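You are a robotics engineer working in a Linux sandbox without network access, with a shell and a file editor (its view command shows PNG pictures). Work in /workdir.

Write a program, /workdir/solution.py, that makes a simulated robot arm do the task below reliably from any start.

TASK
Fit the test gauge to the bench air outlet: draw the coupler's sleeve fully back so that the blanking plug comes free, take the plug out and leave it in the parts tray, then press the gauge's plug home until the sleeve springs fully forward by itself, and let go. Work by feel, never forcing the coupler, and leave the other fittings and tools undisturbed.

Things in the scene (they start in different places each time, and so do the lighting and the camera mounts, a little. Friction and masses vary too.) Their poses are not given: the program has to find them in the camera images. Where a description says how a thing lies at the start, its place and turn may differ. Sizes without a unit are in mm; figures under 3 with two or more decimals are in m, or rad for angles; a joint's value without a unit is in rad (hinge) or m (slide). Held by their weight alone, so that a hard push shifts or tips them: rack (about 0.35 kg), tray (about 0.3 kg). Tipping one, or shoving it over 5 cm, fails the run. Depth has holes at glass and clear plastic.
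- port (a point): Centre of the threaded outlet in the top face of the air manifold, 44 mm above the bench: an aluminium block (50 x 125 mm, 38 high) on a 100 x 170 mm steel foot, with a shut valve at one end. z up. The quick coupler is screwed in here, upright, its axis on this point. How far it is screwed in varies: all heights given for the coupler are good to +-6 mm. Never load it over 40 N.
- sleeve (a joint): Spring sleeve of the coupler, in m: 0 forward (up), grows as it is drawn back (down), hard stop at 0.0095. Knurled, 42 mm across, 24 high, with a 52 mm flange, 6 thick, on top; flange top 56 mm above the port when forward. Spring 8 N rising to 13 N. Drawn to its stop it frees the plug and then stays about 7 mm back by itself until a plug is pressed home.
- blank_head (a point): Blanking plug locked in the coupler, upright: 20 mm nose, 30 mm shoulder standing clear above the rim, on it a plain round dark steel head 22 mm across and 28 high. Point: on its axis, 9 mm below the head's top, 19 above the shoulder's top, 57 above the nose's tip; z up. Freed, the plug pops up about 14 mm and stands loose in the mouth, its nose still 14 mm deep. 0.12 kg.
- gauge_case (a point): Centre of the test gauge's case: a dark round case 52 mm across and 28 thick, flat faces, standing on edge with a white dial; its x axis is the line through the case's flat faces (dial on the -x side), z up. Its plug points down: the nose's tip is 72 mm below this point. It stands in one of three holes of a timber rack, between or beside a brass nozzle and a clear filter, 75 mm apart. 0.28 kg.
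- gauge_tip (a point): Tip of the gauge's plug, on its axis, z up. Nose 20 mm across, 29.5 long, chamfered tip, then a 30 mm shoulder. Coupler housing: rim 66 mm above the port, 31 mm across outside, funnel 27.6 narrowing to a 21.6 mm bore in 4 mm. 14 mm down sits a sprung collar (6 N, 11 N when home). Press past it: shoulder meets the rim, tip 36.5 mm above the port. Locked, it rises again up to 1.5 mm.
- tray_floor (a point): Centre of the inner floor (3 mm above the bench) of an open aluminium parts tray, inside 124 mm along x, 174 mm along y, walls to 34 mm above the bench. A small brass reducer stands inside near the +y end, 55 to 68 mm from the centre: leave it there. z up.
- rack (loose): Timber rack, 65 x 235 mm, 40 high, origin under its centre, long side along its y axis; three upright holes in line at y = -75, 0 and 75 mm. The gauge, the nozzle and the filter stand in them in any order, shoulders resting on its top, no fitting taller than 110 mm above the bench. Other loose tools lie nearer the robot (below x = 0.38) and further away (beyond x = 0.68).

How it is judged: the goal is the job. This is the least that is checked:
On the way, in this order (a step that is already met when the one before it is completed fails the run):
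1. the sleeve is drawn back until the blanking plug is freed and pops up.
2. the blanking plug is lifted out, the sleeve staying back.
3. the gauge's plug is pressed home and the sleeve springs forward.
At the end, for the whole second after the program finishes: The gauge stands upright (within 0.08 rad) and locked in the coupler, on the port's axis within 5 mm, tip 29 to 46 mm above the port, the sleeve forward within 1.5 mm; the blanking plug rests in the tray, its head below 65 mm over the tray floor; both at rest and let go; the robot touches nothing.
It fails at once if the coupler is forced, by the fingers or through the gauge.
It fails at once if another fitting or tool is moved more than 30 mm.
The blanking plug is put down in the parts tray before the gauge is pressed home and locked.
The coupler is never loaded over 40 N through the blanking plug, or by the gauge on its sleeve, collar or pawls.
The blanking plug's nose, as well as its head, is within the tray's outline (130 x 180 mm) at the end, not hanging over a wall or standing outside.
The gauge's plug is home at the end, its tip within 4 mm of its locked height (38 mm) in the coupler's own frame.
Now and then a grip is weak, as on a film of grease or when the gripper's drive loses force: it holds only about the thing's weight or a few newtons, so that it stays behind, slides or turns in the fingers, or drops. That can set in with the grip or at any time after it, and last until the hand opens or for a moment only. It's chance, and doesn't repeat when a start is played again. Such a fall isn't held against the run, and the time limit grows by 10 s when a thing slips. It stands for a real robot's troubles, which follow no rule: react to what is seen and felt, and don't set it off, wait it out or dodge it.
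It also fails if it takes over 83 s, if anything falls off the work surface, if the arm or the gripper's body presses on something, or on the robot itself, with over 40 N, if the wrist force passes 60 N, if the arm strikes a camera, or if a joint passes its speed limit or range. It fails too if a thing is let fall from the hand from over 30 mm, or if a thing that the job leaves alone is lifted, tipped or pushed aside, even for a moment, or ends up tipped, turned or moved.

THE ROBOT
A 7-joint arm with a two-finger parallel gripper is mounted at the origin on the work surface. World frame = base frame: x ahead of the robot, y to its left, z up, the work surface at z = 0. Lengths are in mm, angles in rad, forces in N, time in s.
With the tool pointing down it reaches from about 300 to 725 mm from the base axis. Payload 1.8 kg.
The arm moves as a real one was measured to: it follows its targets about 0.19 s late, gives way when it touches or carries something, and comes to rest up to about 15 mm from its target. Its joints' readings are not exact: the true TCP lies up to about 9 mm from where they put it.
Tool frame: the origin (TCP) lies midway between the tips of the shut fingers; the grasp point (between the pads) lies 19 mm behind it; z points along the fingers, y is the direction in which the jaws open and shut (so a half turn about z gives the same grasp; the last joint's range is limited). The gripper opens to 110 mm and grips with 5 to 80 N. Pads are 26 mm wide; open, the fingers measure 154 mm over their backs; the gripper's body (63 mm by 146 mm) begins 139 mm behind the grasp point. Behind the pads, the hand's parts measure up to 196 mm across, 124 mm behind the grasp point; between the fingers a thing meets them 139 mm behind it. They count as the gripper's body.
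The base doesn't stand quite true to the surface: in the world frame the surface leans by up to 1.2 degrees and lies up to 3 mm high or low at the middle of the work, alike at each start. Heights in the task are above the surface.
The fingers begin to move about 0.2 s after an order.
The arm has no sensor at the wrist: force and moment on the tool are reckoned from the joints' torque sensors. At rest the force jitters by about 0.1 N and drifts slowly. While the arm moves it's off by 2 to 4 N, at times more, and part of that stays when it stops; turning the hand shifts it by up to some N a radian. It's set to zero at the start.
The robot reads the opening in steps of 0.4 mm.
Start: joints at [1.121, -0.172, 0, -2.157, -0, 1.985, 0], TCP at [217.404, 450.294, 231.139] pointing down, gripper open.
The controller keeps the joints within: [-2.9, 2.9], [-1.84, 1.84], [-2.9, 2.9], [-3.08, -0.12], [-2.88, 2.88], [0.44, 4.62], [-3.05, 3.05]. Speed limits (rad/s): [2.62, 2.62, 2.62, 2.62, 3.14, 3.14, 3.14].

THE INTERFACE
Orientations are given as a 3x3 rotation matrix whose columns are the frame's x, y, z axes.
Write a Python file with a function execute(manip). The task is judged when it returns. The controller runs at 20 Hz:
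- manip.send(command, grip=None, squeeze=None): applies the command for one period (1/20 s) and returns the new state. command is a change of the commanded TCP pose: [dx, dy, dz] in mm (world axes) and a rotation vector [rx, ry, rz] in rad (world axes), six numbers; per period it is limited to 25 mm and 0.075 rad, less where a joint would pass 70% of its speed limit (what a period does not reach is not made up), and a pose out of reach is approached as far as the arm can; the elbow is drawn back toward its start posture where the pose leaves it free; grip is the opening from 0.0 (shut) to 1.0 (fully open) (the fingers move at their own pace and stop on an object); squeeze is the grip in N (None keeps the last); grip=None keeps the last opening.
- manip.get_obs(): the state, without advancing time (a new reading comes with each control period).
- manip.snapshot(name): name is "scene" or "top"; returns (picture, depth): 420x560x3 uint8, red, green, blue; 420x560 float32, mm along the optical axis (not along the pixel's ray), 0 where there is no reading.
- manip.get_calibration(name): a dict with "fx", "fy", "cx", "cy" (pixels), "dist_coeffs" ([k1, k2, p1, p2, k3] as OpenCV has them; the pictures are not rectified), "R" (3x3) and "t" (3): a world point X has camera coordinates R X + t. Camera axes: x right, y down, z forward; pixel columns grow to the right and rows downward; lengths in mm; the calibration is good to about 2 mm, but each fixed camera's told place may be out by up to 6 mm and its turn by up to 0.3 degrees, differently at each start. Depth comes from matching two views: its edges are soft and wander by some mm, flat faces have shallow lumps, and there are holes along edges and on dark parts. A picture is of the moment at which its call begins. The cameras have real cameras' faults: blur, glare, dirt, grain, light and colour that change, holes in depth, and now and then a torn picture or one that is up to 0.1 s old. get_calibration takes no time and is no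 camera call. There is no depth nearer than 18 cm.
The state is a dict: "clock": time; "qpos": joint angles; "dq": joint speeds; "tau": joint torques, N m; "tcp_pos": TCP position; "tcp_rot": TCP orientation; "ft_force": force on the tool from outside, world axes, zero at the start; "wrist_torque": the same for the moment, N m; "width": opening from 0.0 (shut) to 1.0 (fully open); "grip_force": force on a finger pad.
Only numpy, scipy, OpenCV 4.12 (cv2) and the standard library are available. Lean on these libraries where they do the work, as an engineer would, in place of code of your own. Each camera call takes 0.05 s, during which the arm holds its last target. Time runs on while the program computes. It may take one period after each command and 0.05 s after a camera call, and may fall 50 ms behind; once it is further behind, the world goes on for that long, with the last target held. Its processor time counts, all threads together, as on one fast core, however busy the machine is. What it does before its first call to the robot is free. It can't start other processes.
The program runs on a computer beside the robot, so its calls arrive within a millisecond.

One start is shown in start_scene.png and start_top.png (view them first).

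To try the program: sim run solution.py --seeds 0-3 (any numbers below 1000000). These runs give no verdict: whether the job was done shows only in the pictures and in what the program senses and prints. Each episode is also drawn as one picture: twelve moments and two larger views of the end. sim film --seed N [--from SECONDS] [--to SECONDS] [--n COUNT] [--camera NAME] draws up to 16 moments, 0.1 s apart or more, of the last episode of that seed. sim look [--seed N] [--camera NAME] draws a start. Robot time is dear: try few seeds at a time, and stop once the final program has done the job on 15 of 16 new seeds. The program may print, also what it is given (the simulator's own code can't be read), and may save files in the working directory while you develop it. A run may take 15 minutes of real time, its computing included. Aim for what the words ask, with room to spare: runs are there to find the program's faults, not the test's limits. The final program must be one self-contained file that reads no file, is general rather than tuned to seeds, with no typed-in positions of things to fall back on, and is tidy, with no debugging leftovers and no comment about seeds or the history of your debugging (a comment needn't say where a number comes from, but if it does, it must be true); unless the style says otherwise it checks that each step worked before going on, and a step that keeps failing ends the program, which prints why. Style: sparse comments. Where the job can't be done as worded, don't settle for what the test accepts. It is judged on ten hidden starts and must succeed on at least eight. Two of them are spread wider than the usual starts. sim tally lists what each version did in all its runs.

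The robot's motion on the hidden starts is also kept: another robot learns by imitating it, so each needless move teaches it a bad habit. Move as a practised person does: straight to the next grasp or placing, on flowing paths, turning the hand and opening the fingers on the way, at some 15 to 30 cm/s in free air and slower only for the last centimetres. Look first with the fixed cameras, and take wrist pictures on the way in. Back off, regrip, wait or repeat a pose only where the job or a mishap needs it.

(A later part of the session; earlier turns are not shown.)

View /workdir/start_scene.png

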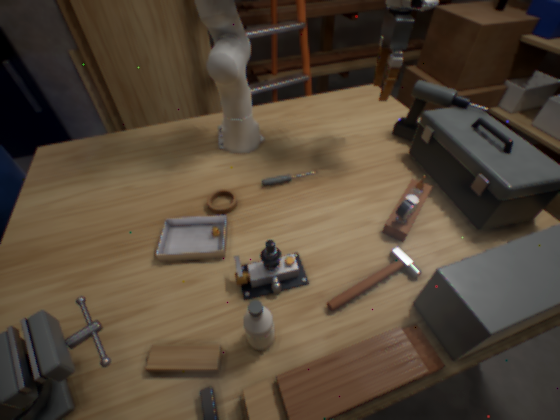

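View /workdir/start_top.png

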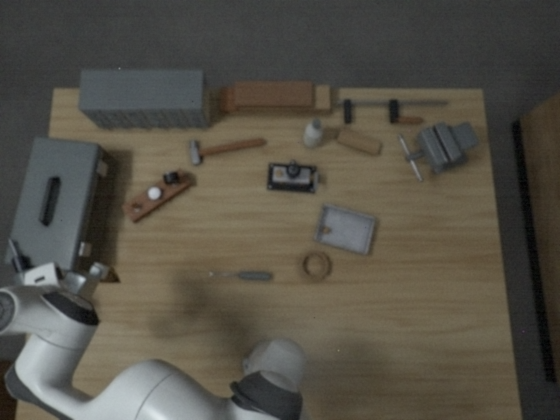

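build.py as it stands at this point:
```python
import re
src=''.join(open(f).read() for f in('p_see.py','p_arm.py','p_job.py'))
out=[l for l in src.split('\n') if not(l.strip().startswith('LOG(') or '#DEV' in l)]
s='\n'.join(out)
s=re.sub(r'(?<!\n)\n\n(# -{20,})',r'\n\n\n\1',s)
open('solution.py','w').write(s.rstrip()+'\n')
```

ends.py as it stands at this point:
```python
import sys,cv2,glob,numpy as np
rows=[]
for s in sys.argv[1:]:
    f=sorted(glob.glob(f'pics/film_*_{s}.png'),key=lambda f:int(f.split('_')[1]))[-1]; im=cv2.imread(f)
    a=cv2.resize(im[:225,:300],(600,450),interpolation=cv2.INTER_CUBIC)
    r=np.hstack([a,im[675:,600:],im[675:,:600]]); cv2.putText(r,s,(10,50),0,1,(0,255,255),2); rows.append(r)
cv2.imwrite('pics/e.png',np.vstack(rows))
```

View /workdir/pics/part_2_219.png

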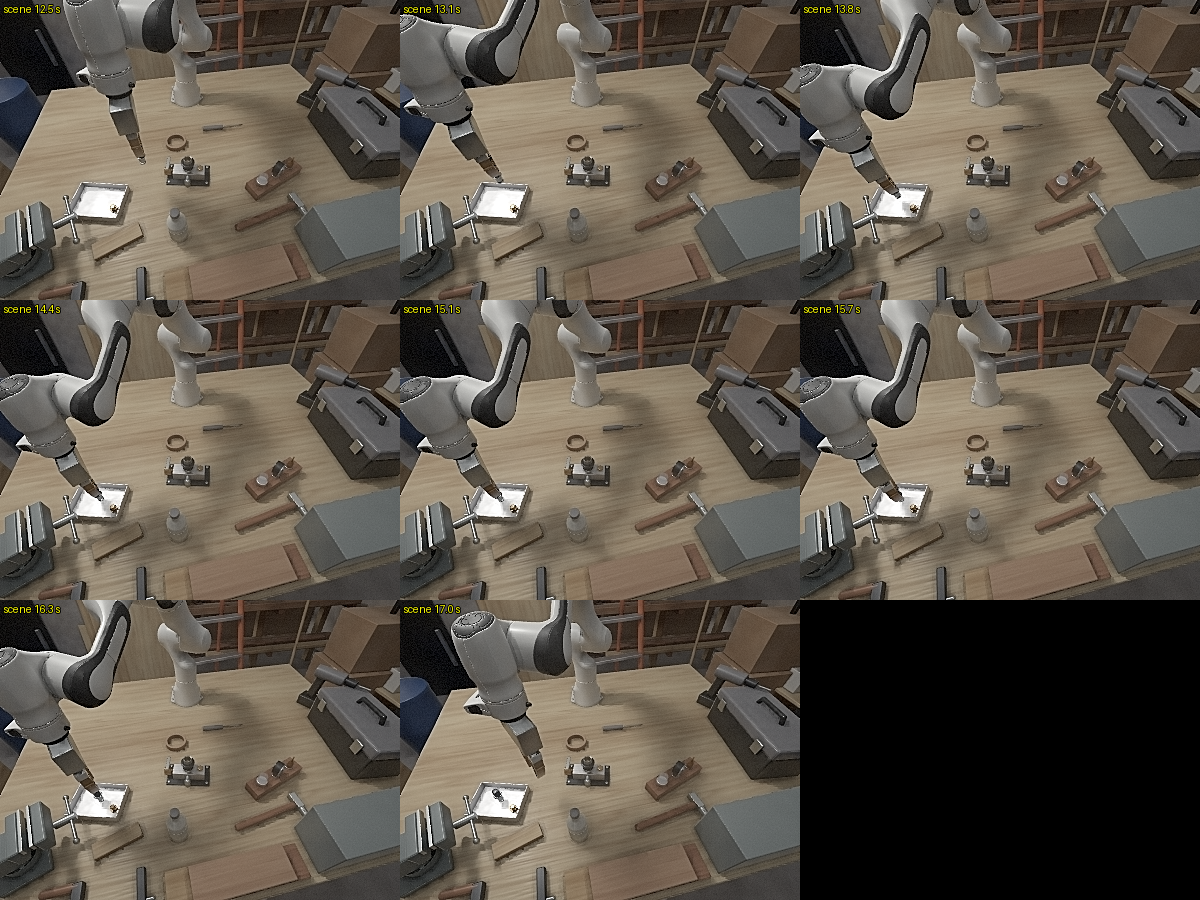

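```bash
cd /workdir && python3 build.py && python3 -m py_compile solution.py && awk 'length>120{print NR": "length}' solution.py; sed -n 268,335p solution.py; md5sum solution.py; sim run solution.py --seeds 300-303 | tee final.txt | grep -v "drawn\|printed"; python3 ends.py 300 301 302 303
```

View /workdir/pics/e.png

```text
def coupler_pattern(x, y):
    r = np.hypot(x, y)
    return [(r < 9, 0.5), ((r > 14) & (r < 23), 0.5), ((r > 33) & (r < 45), -1)]


def map_distance(point):
    i, j = np.indices(MAP_SHAPE)
    return np.hypot(MAP_ORIGIN[0] + CELL * i - point[0], MAP_ORIGIN[1] + CELL * j - point[1])


class Bench:
    """Where things are: found in the top camera, then measured in the scene camera."""

    def __init__(self, manip):
        self.top, self.scene = top, scene = Camera(manip, "top"), Camera(manip, "scene")
        points = top.points(top.first)
        heights = height_map(points)
        yaws = np.radians(np.arange(-90, 90, 6))

        walls = heights.clip(0, 12) * (ndimage.maximum_filter(heights, 9) < 40)
        tray, self.tray_yaw, tray_score = match(walls, tray_pattern, yaws)
        rack, self.rack_yaw, rack_score = match((heights > 25) & (heights < 125), rack_pattern, yaws)
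        if tray_score < 4 or rack_score < 0.6:
            raise Failure("the tray or the rack is not in view")
        holes = [rack + turn(self.rack_yaw)[:, 1] * y for y in (-75, 0, 75)]
        from_holes = np.min([map_distance(hole) for hole in holes], axis=0)

        # Other things are as tall and slim as the coupler, but outside the rack none stands on a block.
        low = (heights > 30) & (heights < 60) & (from_holes > 50)
        tall, posts = heights.clip(0, 150) * (heights < 175) * (from_holes > 40), []
        for _ in range(8):
            post = match(tall, coupler_pattern, [0])[0]
            distance = map_distance(post)
            tall[distance < 45] = 0
            posts.append((post, *match((low | (distance < 30)) & (distance < 120), manifold_pattern, yaws[::2])))
        for post, block, block_yaw, score in sorted(posts, key=lambda p: -p[3]):
            self.block_R = turn(block_yaw)
            self.block_along = self.block_R[:, 1] * ((block - post) @ self.block_R[:, 1])
            from_top, agreement = self.fit_coupler(top, post)
            if score > 0.62 and agreement > 0.6 and abs(from_top[2]) < 18:
                break
        else:
            raise Failure("the coupler is not in view")
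        self.coupler, agreement = self.fit_coupler(scene, from_top)
        if agreement < 0.6:
            raise Failure("the coupler does not fit its description")
        shift = at(self.coupler - from_top, 0)
        self.tray = tray + shift

        # The plug goes clear of the reducer, and if need be away from what looms beside the tray.
        looming = MAP_ORIGIN + CELL * np.argwhere(heights > 60)
        spots = np.array([tray + turn(self.tray_yaw) @ [x, y, 0] for y in (-18, -35, 0) for x in (0, -20, 20)])
        room, nearest = KDTree(looming).query(spots[:, :2])
        best = np.argmax(room.clip(max=100))
        self.spot, self.spot_obstacle = spots[best] + shift, looming[nearest[best]] - spots[best, :2]

        high, fits = points[(points[:, 2] > 85) & (points[:, 2] < 125)], []
        for hole in holes:
            if (np.hypot(*(high - hole).T[:2]) < 30).sum() > 25:
                self.hole_to_rack = rack - hole
                fits += [(*self.fit_racked_gauge(top, top.first, hole, self.rack_yaw + a), rack - hole)
                         for a in (-1, 0, 1)]
        if not fits:
            raise Failure("the gauge is not seen in the rack")
        centre, yaw, _, self.hole_to_rack = max(fits, key=lambda fit: fit[2])
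        self.gauge, scene_yaw, agreement = self.fit_racked_gauge(scene, scene.first, centre + shift, yaw)
        self.gauge_yaw = (yaw + scene_yaw) / 2
        if agreement < 0.6:
13163cbffa482ca8e552eb83f92fa68a  solution.py
seed 300: ran (28.15 s, 0.35 s of it while the program computed)
  peaks (forces smoothed over 0.04 s; joint_speed as a share of its limit): {'wrist_N': 24.48, 'joint_speed': 0.24}
    The gauge is fitted and the plug is in the tray.
seed 301: ran (28.18 s, 0.28 s of it while the program computed)
  peaks (forces smoothed over 0.04 s; joint_speed as a share of its limit): {'wrist_N': 23.46, 'joint_speed': 0.35}
    The gauge is fitted and the plug is in the tray.
seed 302: ran (28.62 s, 0.33 s of it while the program computed)
  peaks (forces smoothed over 0.04 s; joint_speed as a share of its limit): {'wrist_N': 19.2, 'joint_speed': 0.36}
    The gauge is fitted and the plug is in the tray.
seed 303: ran (28.65 s, 0.35 s of it while the program computed)
  peaks (forces smoothed over 0.04 s; joint_speed as a share of its limit): {'wrist_N': 21.15, 'joint_speed': 0.2}
    The gauge is fitted and the plug is in the tray.
4 run
```

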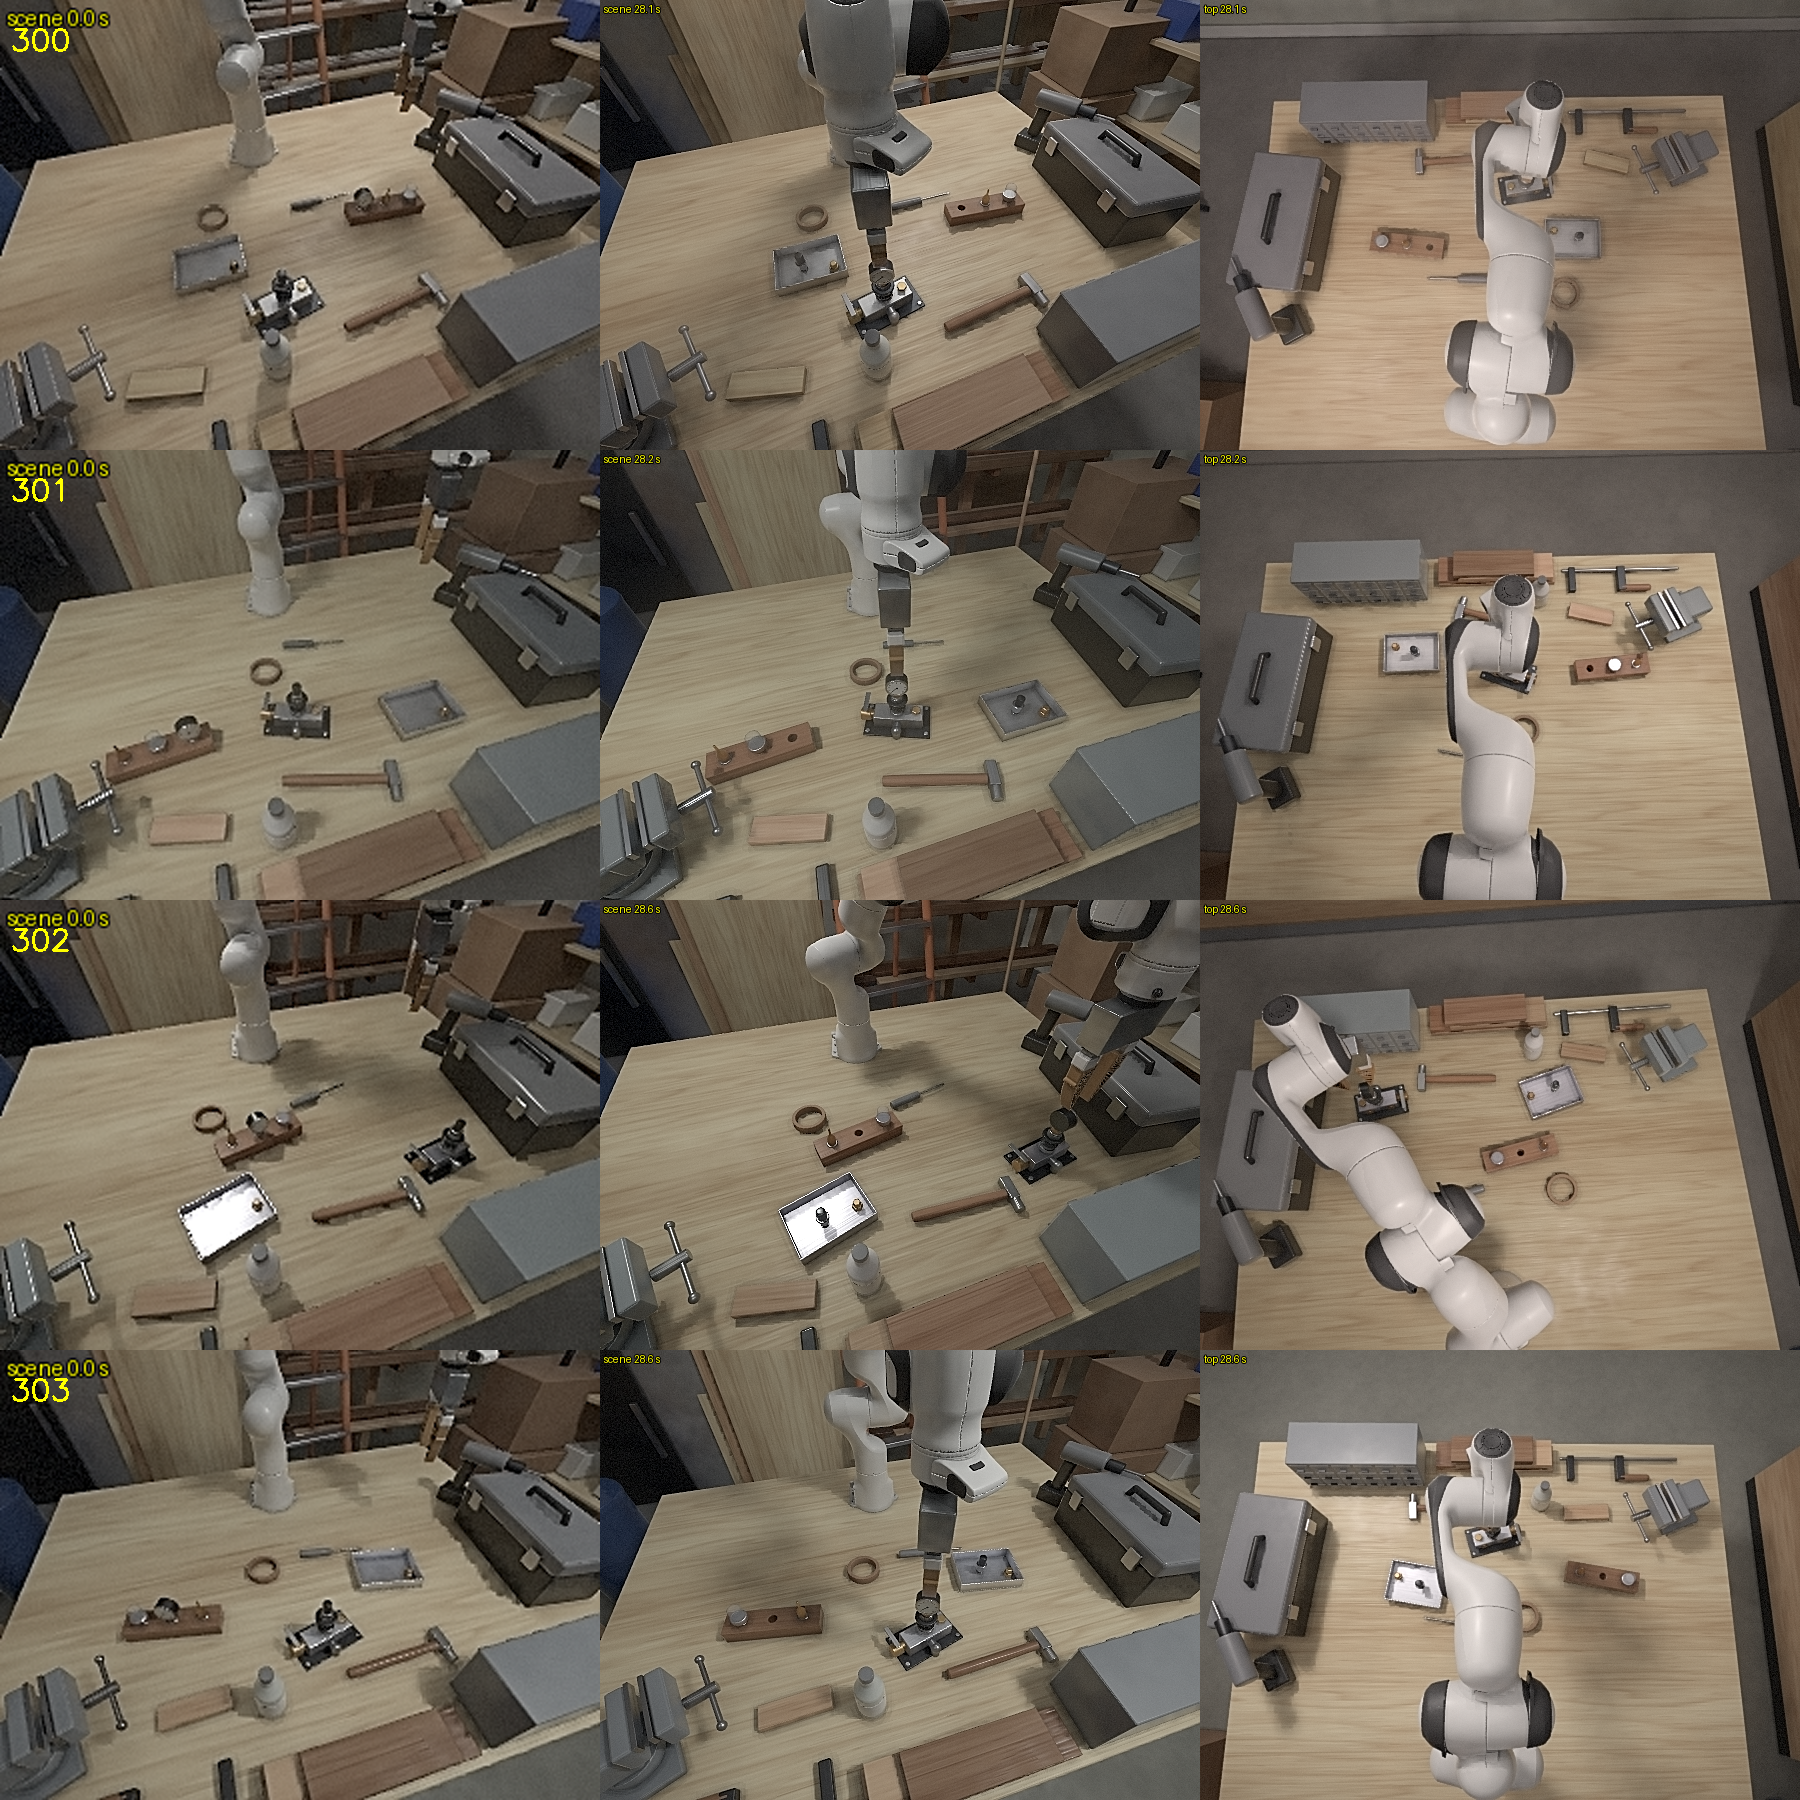

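```bash
cd /workdir && sim run solution.py --seeds 304-307 | tee -a final.txt | grep -v "drawn\|printed"; rm pics/e.png; python3 ends.py 304 305 306 307
```

View /workdir/pics/e.png

```text
seed 304: ran (30.32 s, 0.32 s of it while the program computed)
  peaks (forces smoothed over 0.04 s; joint_speed as a share of its limit): {'wrist_N': 22.54, 'joint_speed': 0.28}
    The gauge is fitted and the plug is in the tray.
seed 305: ran (29.27 s, 0.37 s of it while the program computed)
  peaks (forces smoothed over 0.04 s; joint_speed as a share of its limit): {'wrist_N': 22.74, 'joint_speed': 0.28}
    The gauge is fitted and the plug is in the tray.
seed 306: ran (29.68 s, 0.33 s of it while the program computed)
  peaks (forces smoothed over 0.04 s; joint_speed as a share of its limit): {'wrist_N': 21.41, 'joint_speed': 0.24}
    The gauge is fitted and the plug is in the tray.
seed 307: ran (28.01 s, 0.56 s of it while the program computed)
  peaks (forces smoothed over 0.04 s; joint_speed as a share of its limit): {'wrist_N': 20.66, 'joint_speed': 0.25}
    The gauge is fitted and the plug is in the tray.
4 run
```

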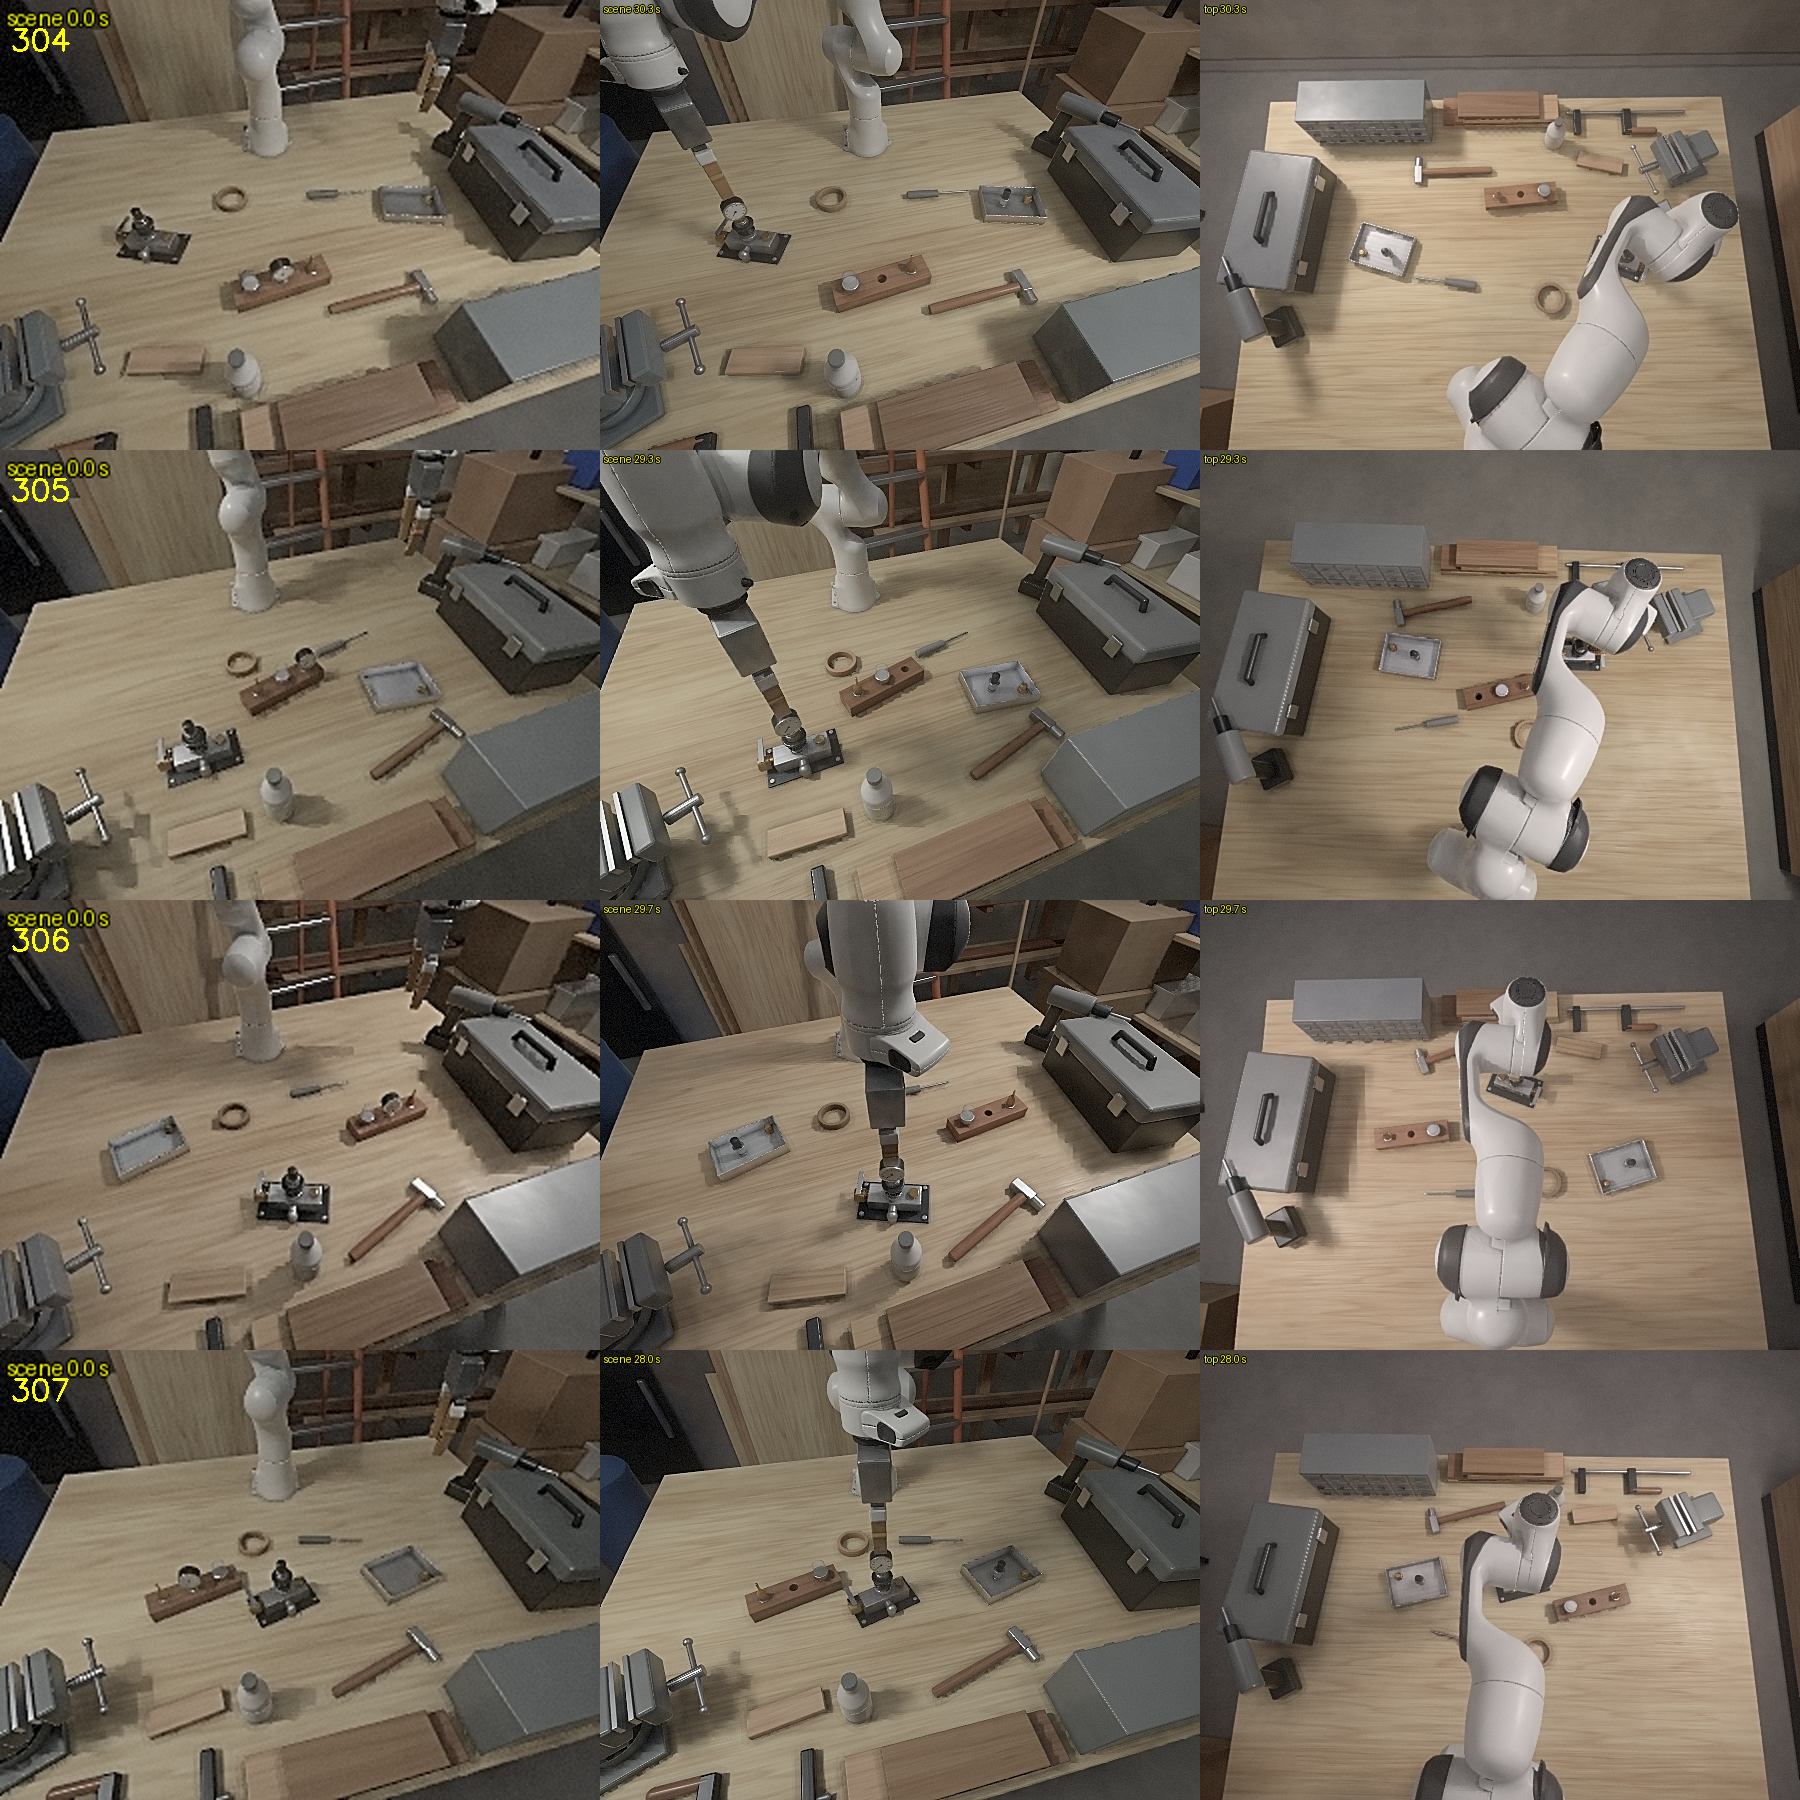

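```bash
cd /workdir && sim run solution.py --seeds 308-311 | tee -a final.txt | grep -v "drawn\|printed"; rm pics/e.png; python3 ends.py 308 309 310 311
```

View /workdir/pics/e.png

```text
seed 308: ran (29.38 s, 0.28 s of it while the program computed)
  peaks (forces smoothed over 0.04 s; joint_speed as a share of its limit): {'wrist_N': 21.44, 'joint_speed': 0.24}
    The gauge is fitted and the plug is in the tray.
seed 309: ran (31.01 s, 0.31 s of it while the program computed)
  peaks (forces smoothed over 0.04 s; joint_speed as a share of its limit): {'wrist_N': 20.96, 'joint_speed': 0.3}
    The grip is weak: taking it anew.
    The gauge is fitted and the plug is in the tray.
seed 310: ran (30.57 s, 0.27 s of it while the program computed)
  peaks (forces smoothed over 0.04 s; joint_speed as a share of its limit): {'wrist_N': 20.63, 'joint_speed': 0.3}
    The gauge is fitted and the plug is in the tray.
seed 311: ran (29.48 s, 0.28 s of it while the program computed)
  peaks (forces smoothed over 0.04 s; joint_speed as a share of its limit): {'wrist_N': 20.78, 'joint_speed': 0.28}
    The gauge is fitted and the plug is in the tray.
4 run
```

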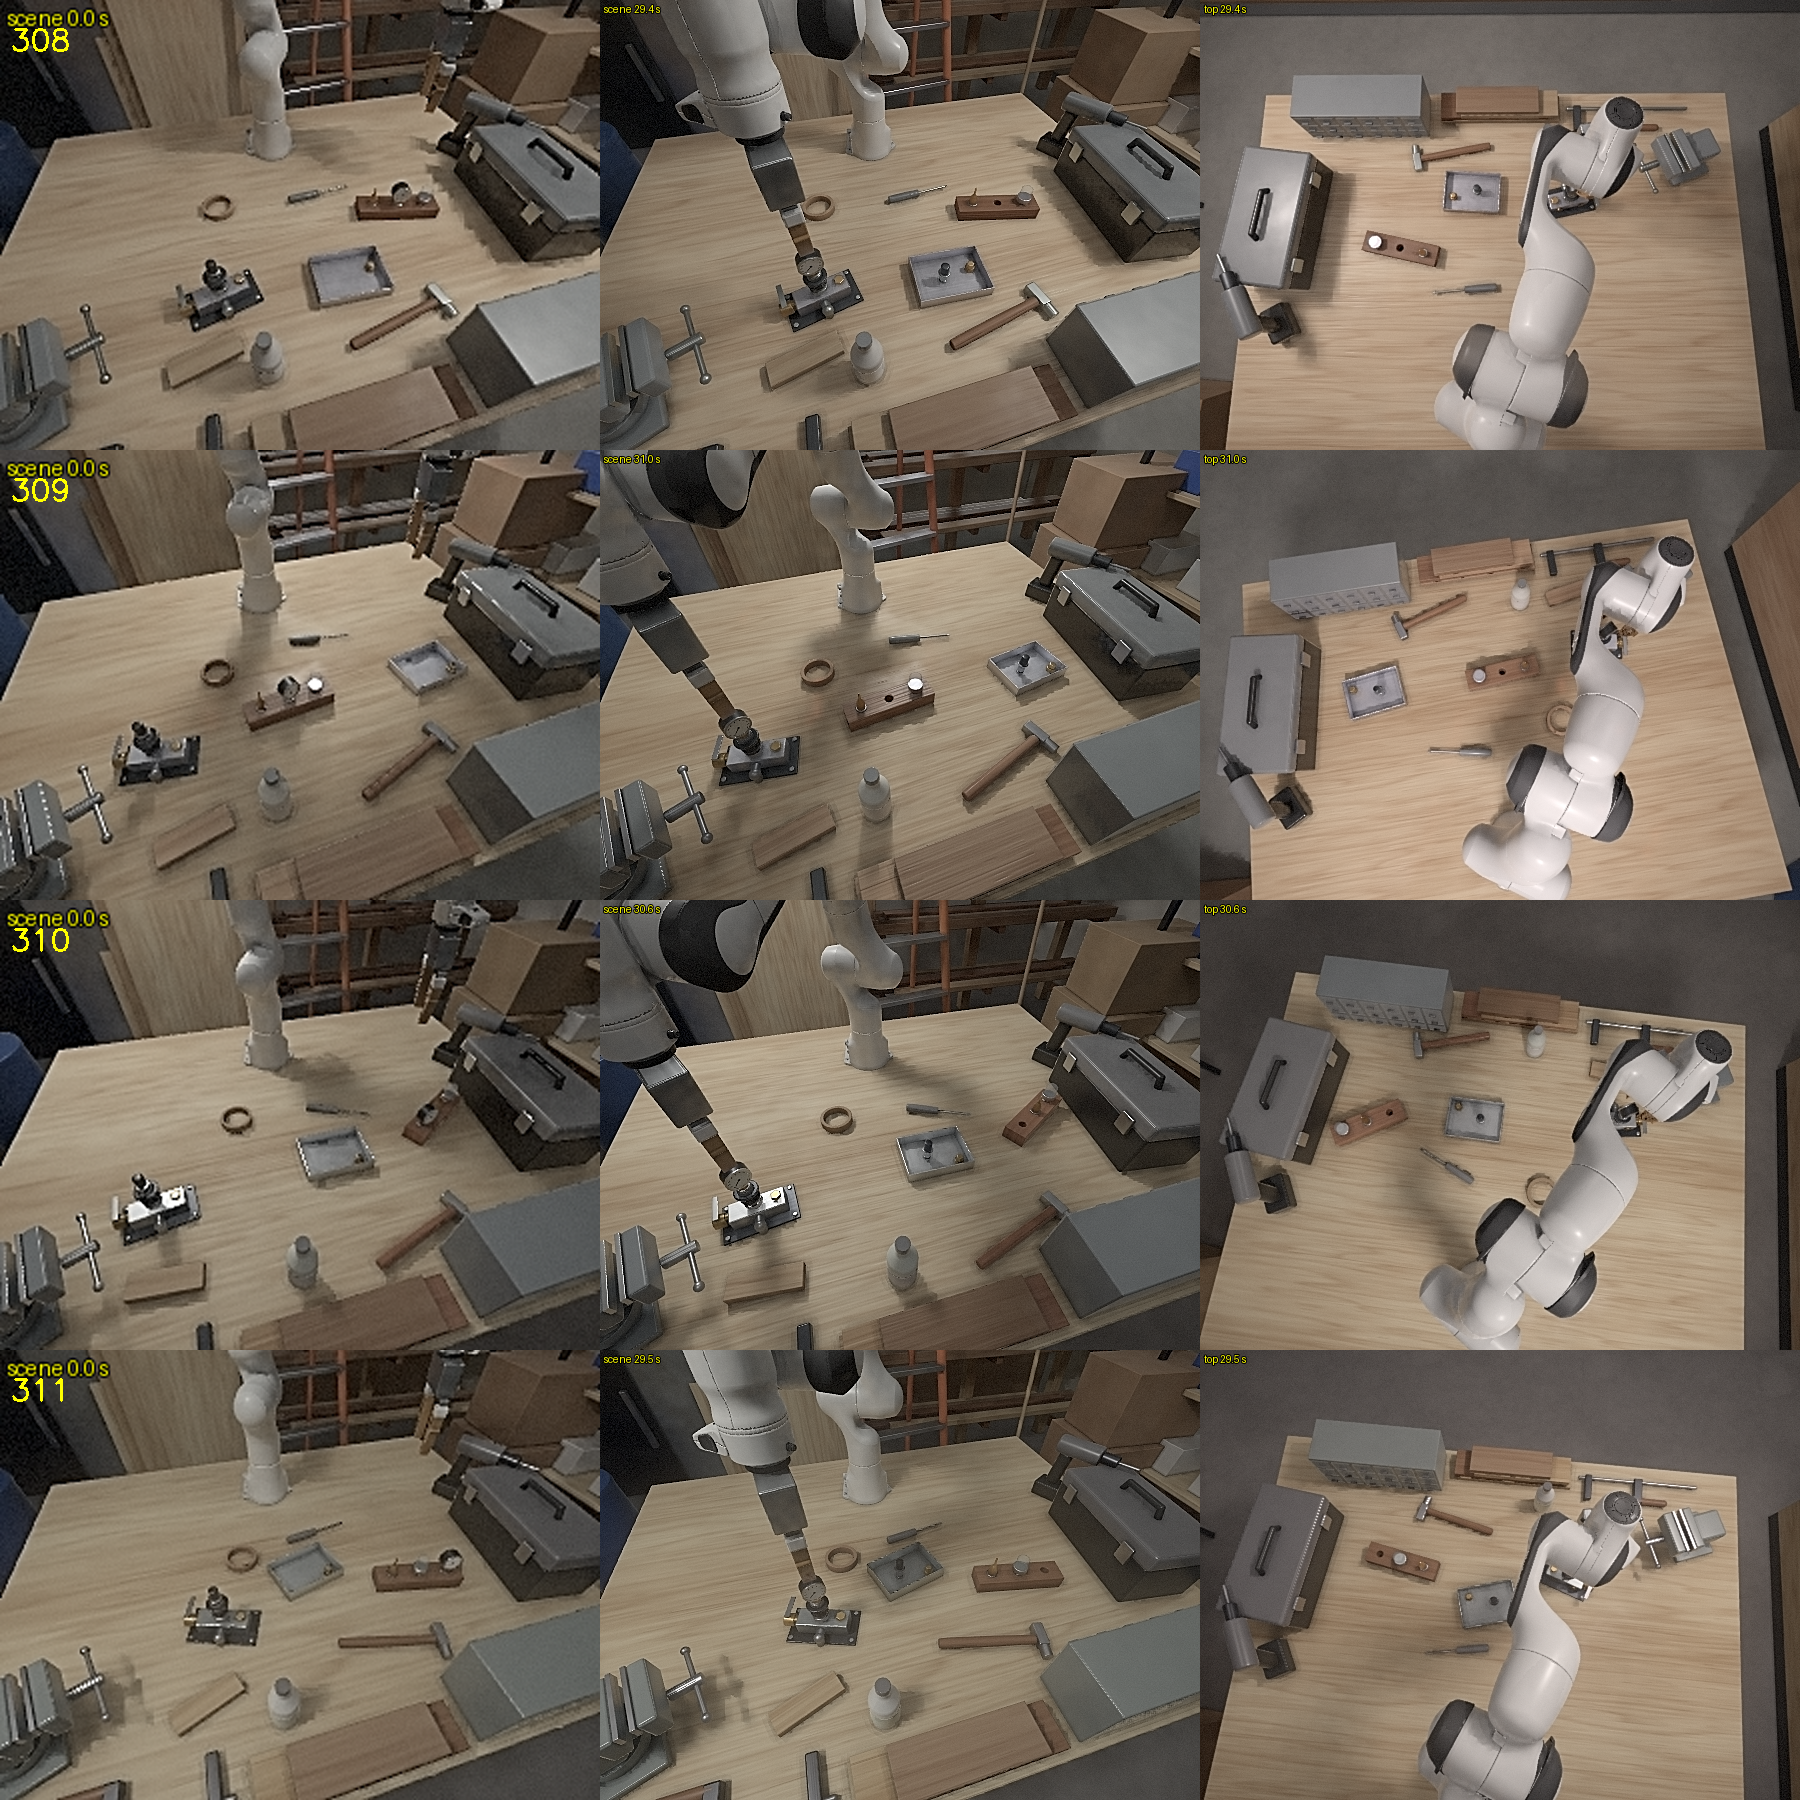

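```bash
cd /workdir && sim run solution.py --seeds 312-315 | tee -a final.txt | grep -v "drawn\|printed"; rm pics/e.png; python3 ends.py 312 313 314 315; md5sum solution.py; sim tally | tail -30
```

View /workdir/pics/e.png

```text
seed 312: ran (29.73 s, 0.28 s of it while the program computed)
  peaks (forces smoothed over 0.04 s; joint_speed as a share of its limit): {'wrist_N': 22.01, 'joint_speed': 0.29}
    The gauge is fitted and the plug is in the tray.
seed 313: ran (28.45 s, 0.3 s of it while the program computed)
  peaks (forces smoothed over 0.04 s; joint_speed as a share of its limit): {'wrist_N': 22.0, 'joint_speed': 0.25}
    The gauge is fitted and the plug is in the tray.
seed 314: ran (28.22 s, 0.33 s of it while the program computed)
  peaks (forces smoothed over 0.04 s; joint_speed as a share of its limit): {'wrist_N': 22.31, 'joint_speed': 0.33}
    The gauge is fitted and the plug is in the tray.
seed 315: ran (30.13 s, 0.33 s of it while the program computed)
  peaks (forces smoothed over 0.04 s; joint_speed as a share of its limit): {'wrist_N': 22.57, 'joint_speed': 0.3}
    The gauge is fitted and the plug is in the tray.
4 run
13163cbffa482ca8e552eb83f92fa68a  solution.py
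versions 1-12: 37 runs
version 13, dev.py: 3 runs, on seeds 17-19; peak wrist force 39 N, highest fall 114 mm, largest shift of a thing to be left alone 4 mm
version 14, dev.py: 2 runs, on seeds 17,20; peak wrist force 25 N, highest fall 127 mm, largest shift of a thing to be left alone 2 mm
version 15, dev.py: 1 runs, on seeds 2; peak wrist force 21 N, highest fall 0 mm, largest shift of a thing to be left alone 0 mm
version 16, dev.py: 1 runs, on seeds 2; peak wrist force 22 N, highest fall 0 mm, largest shift of a thing to be left alone 0 mm
version 17, dev.py: 1 runs, on seeds 2; peak wrist force 22 N, highest fall 0 mm, largest shift of a thing to be left alone 0 mm
version 18, dev.py: 2 runs, on seeds 21-22; peak wrist force 20 N, highest fall 0 mm, largest shift of a thing to be left alone 0 mm
version 19, dev.py: 2 runs, on seeds 22-23; peak wrist force 22 N, highest fall 131 mm, largest shift of a thing to be left alone 3 mm
version 20, solution.py: 8 runs, on seeds 100-107; peak wrist force 24 N, highest fall 0 mm, largest shift of a thing to be left alone 0 mm
version 21, dev.py: 1 runs, on seeds 105; peak wrist force 0 N, highest fall 0 mm, largest shift of a thing to be left alone 0 mm
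version 22, dev.py: 20 runs, on seeds 200-219; peak wrist force 0 N, highest fall 0 mm, largest shift of a thing to be left alone 0 mm
version 23, dev.py: 3 runs, on seeds 105,201,219; peak wrist force 21 N, highest fall 0 mm, largest shift of a thing to be left alone 0 mm
version 24, solution.py as it stands: 16 runs, on seeds 300-315; peak wrist force 24 N, highest fall 0 mm, largest shift of a thing to be left alone 0 mm
```

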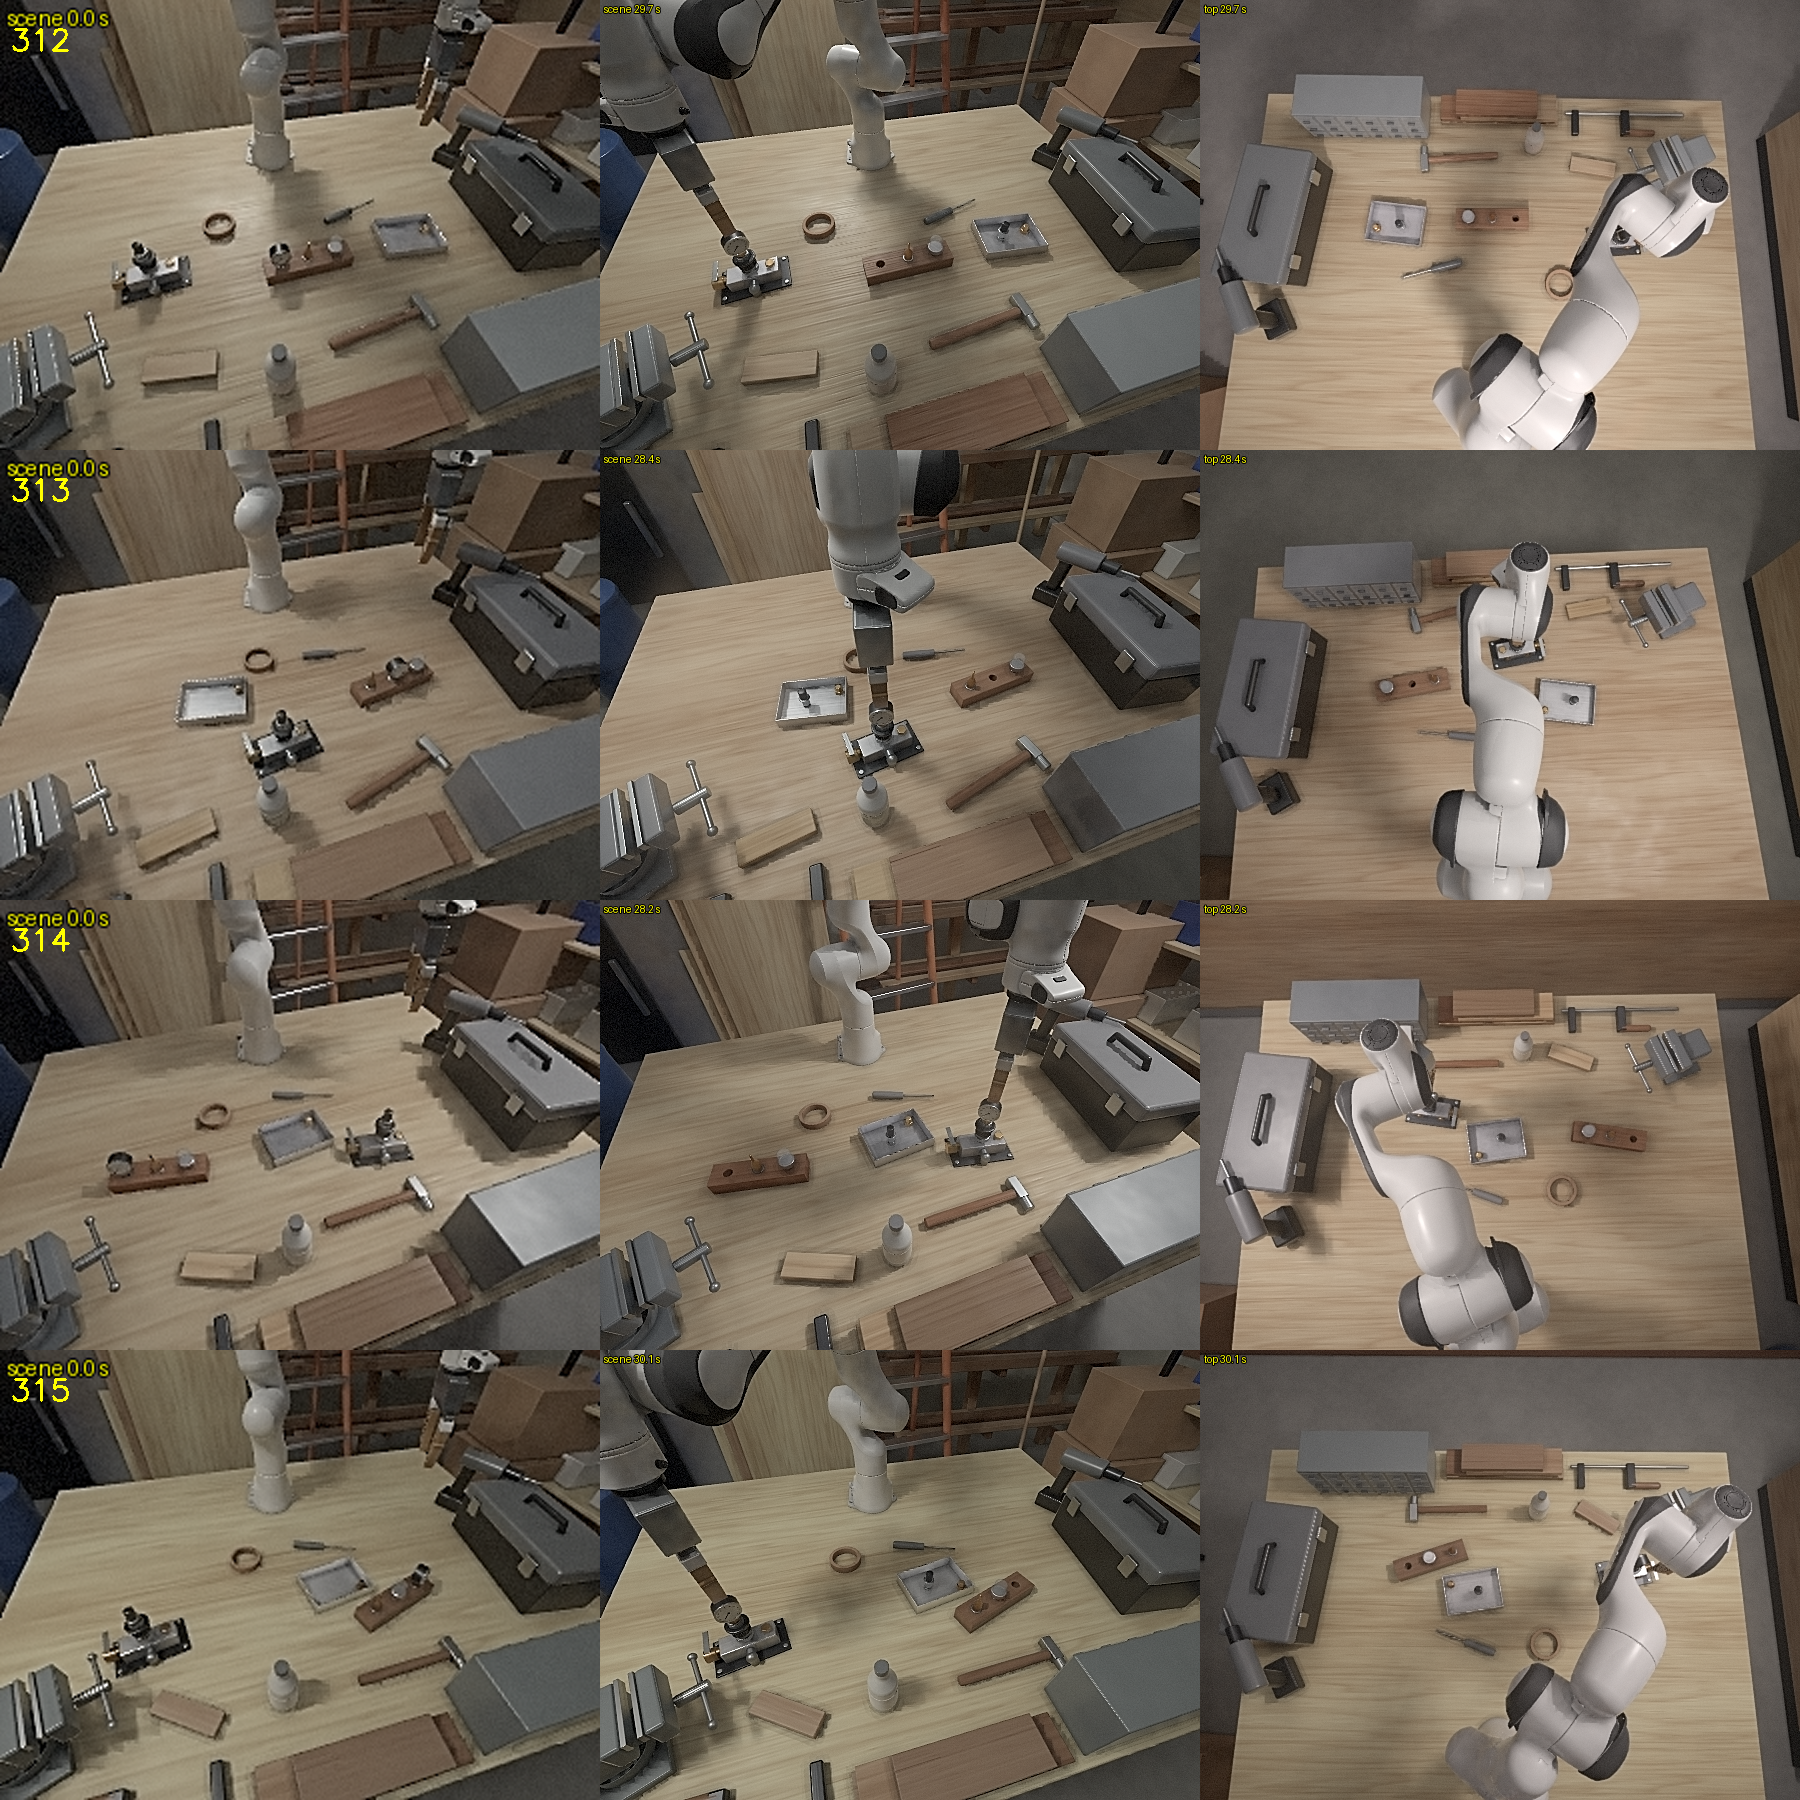

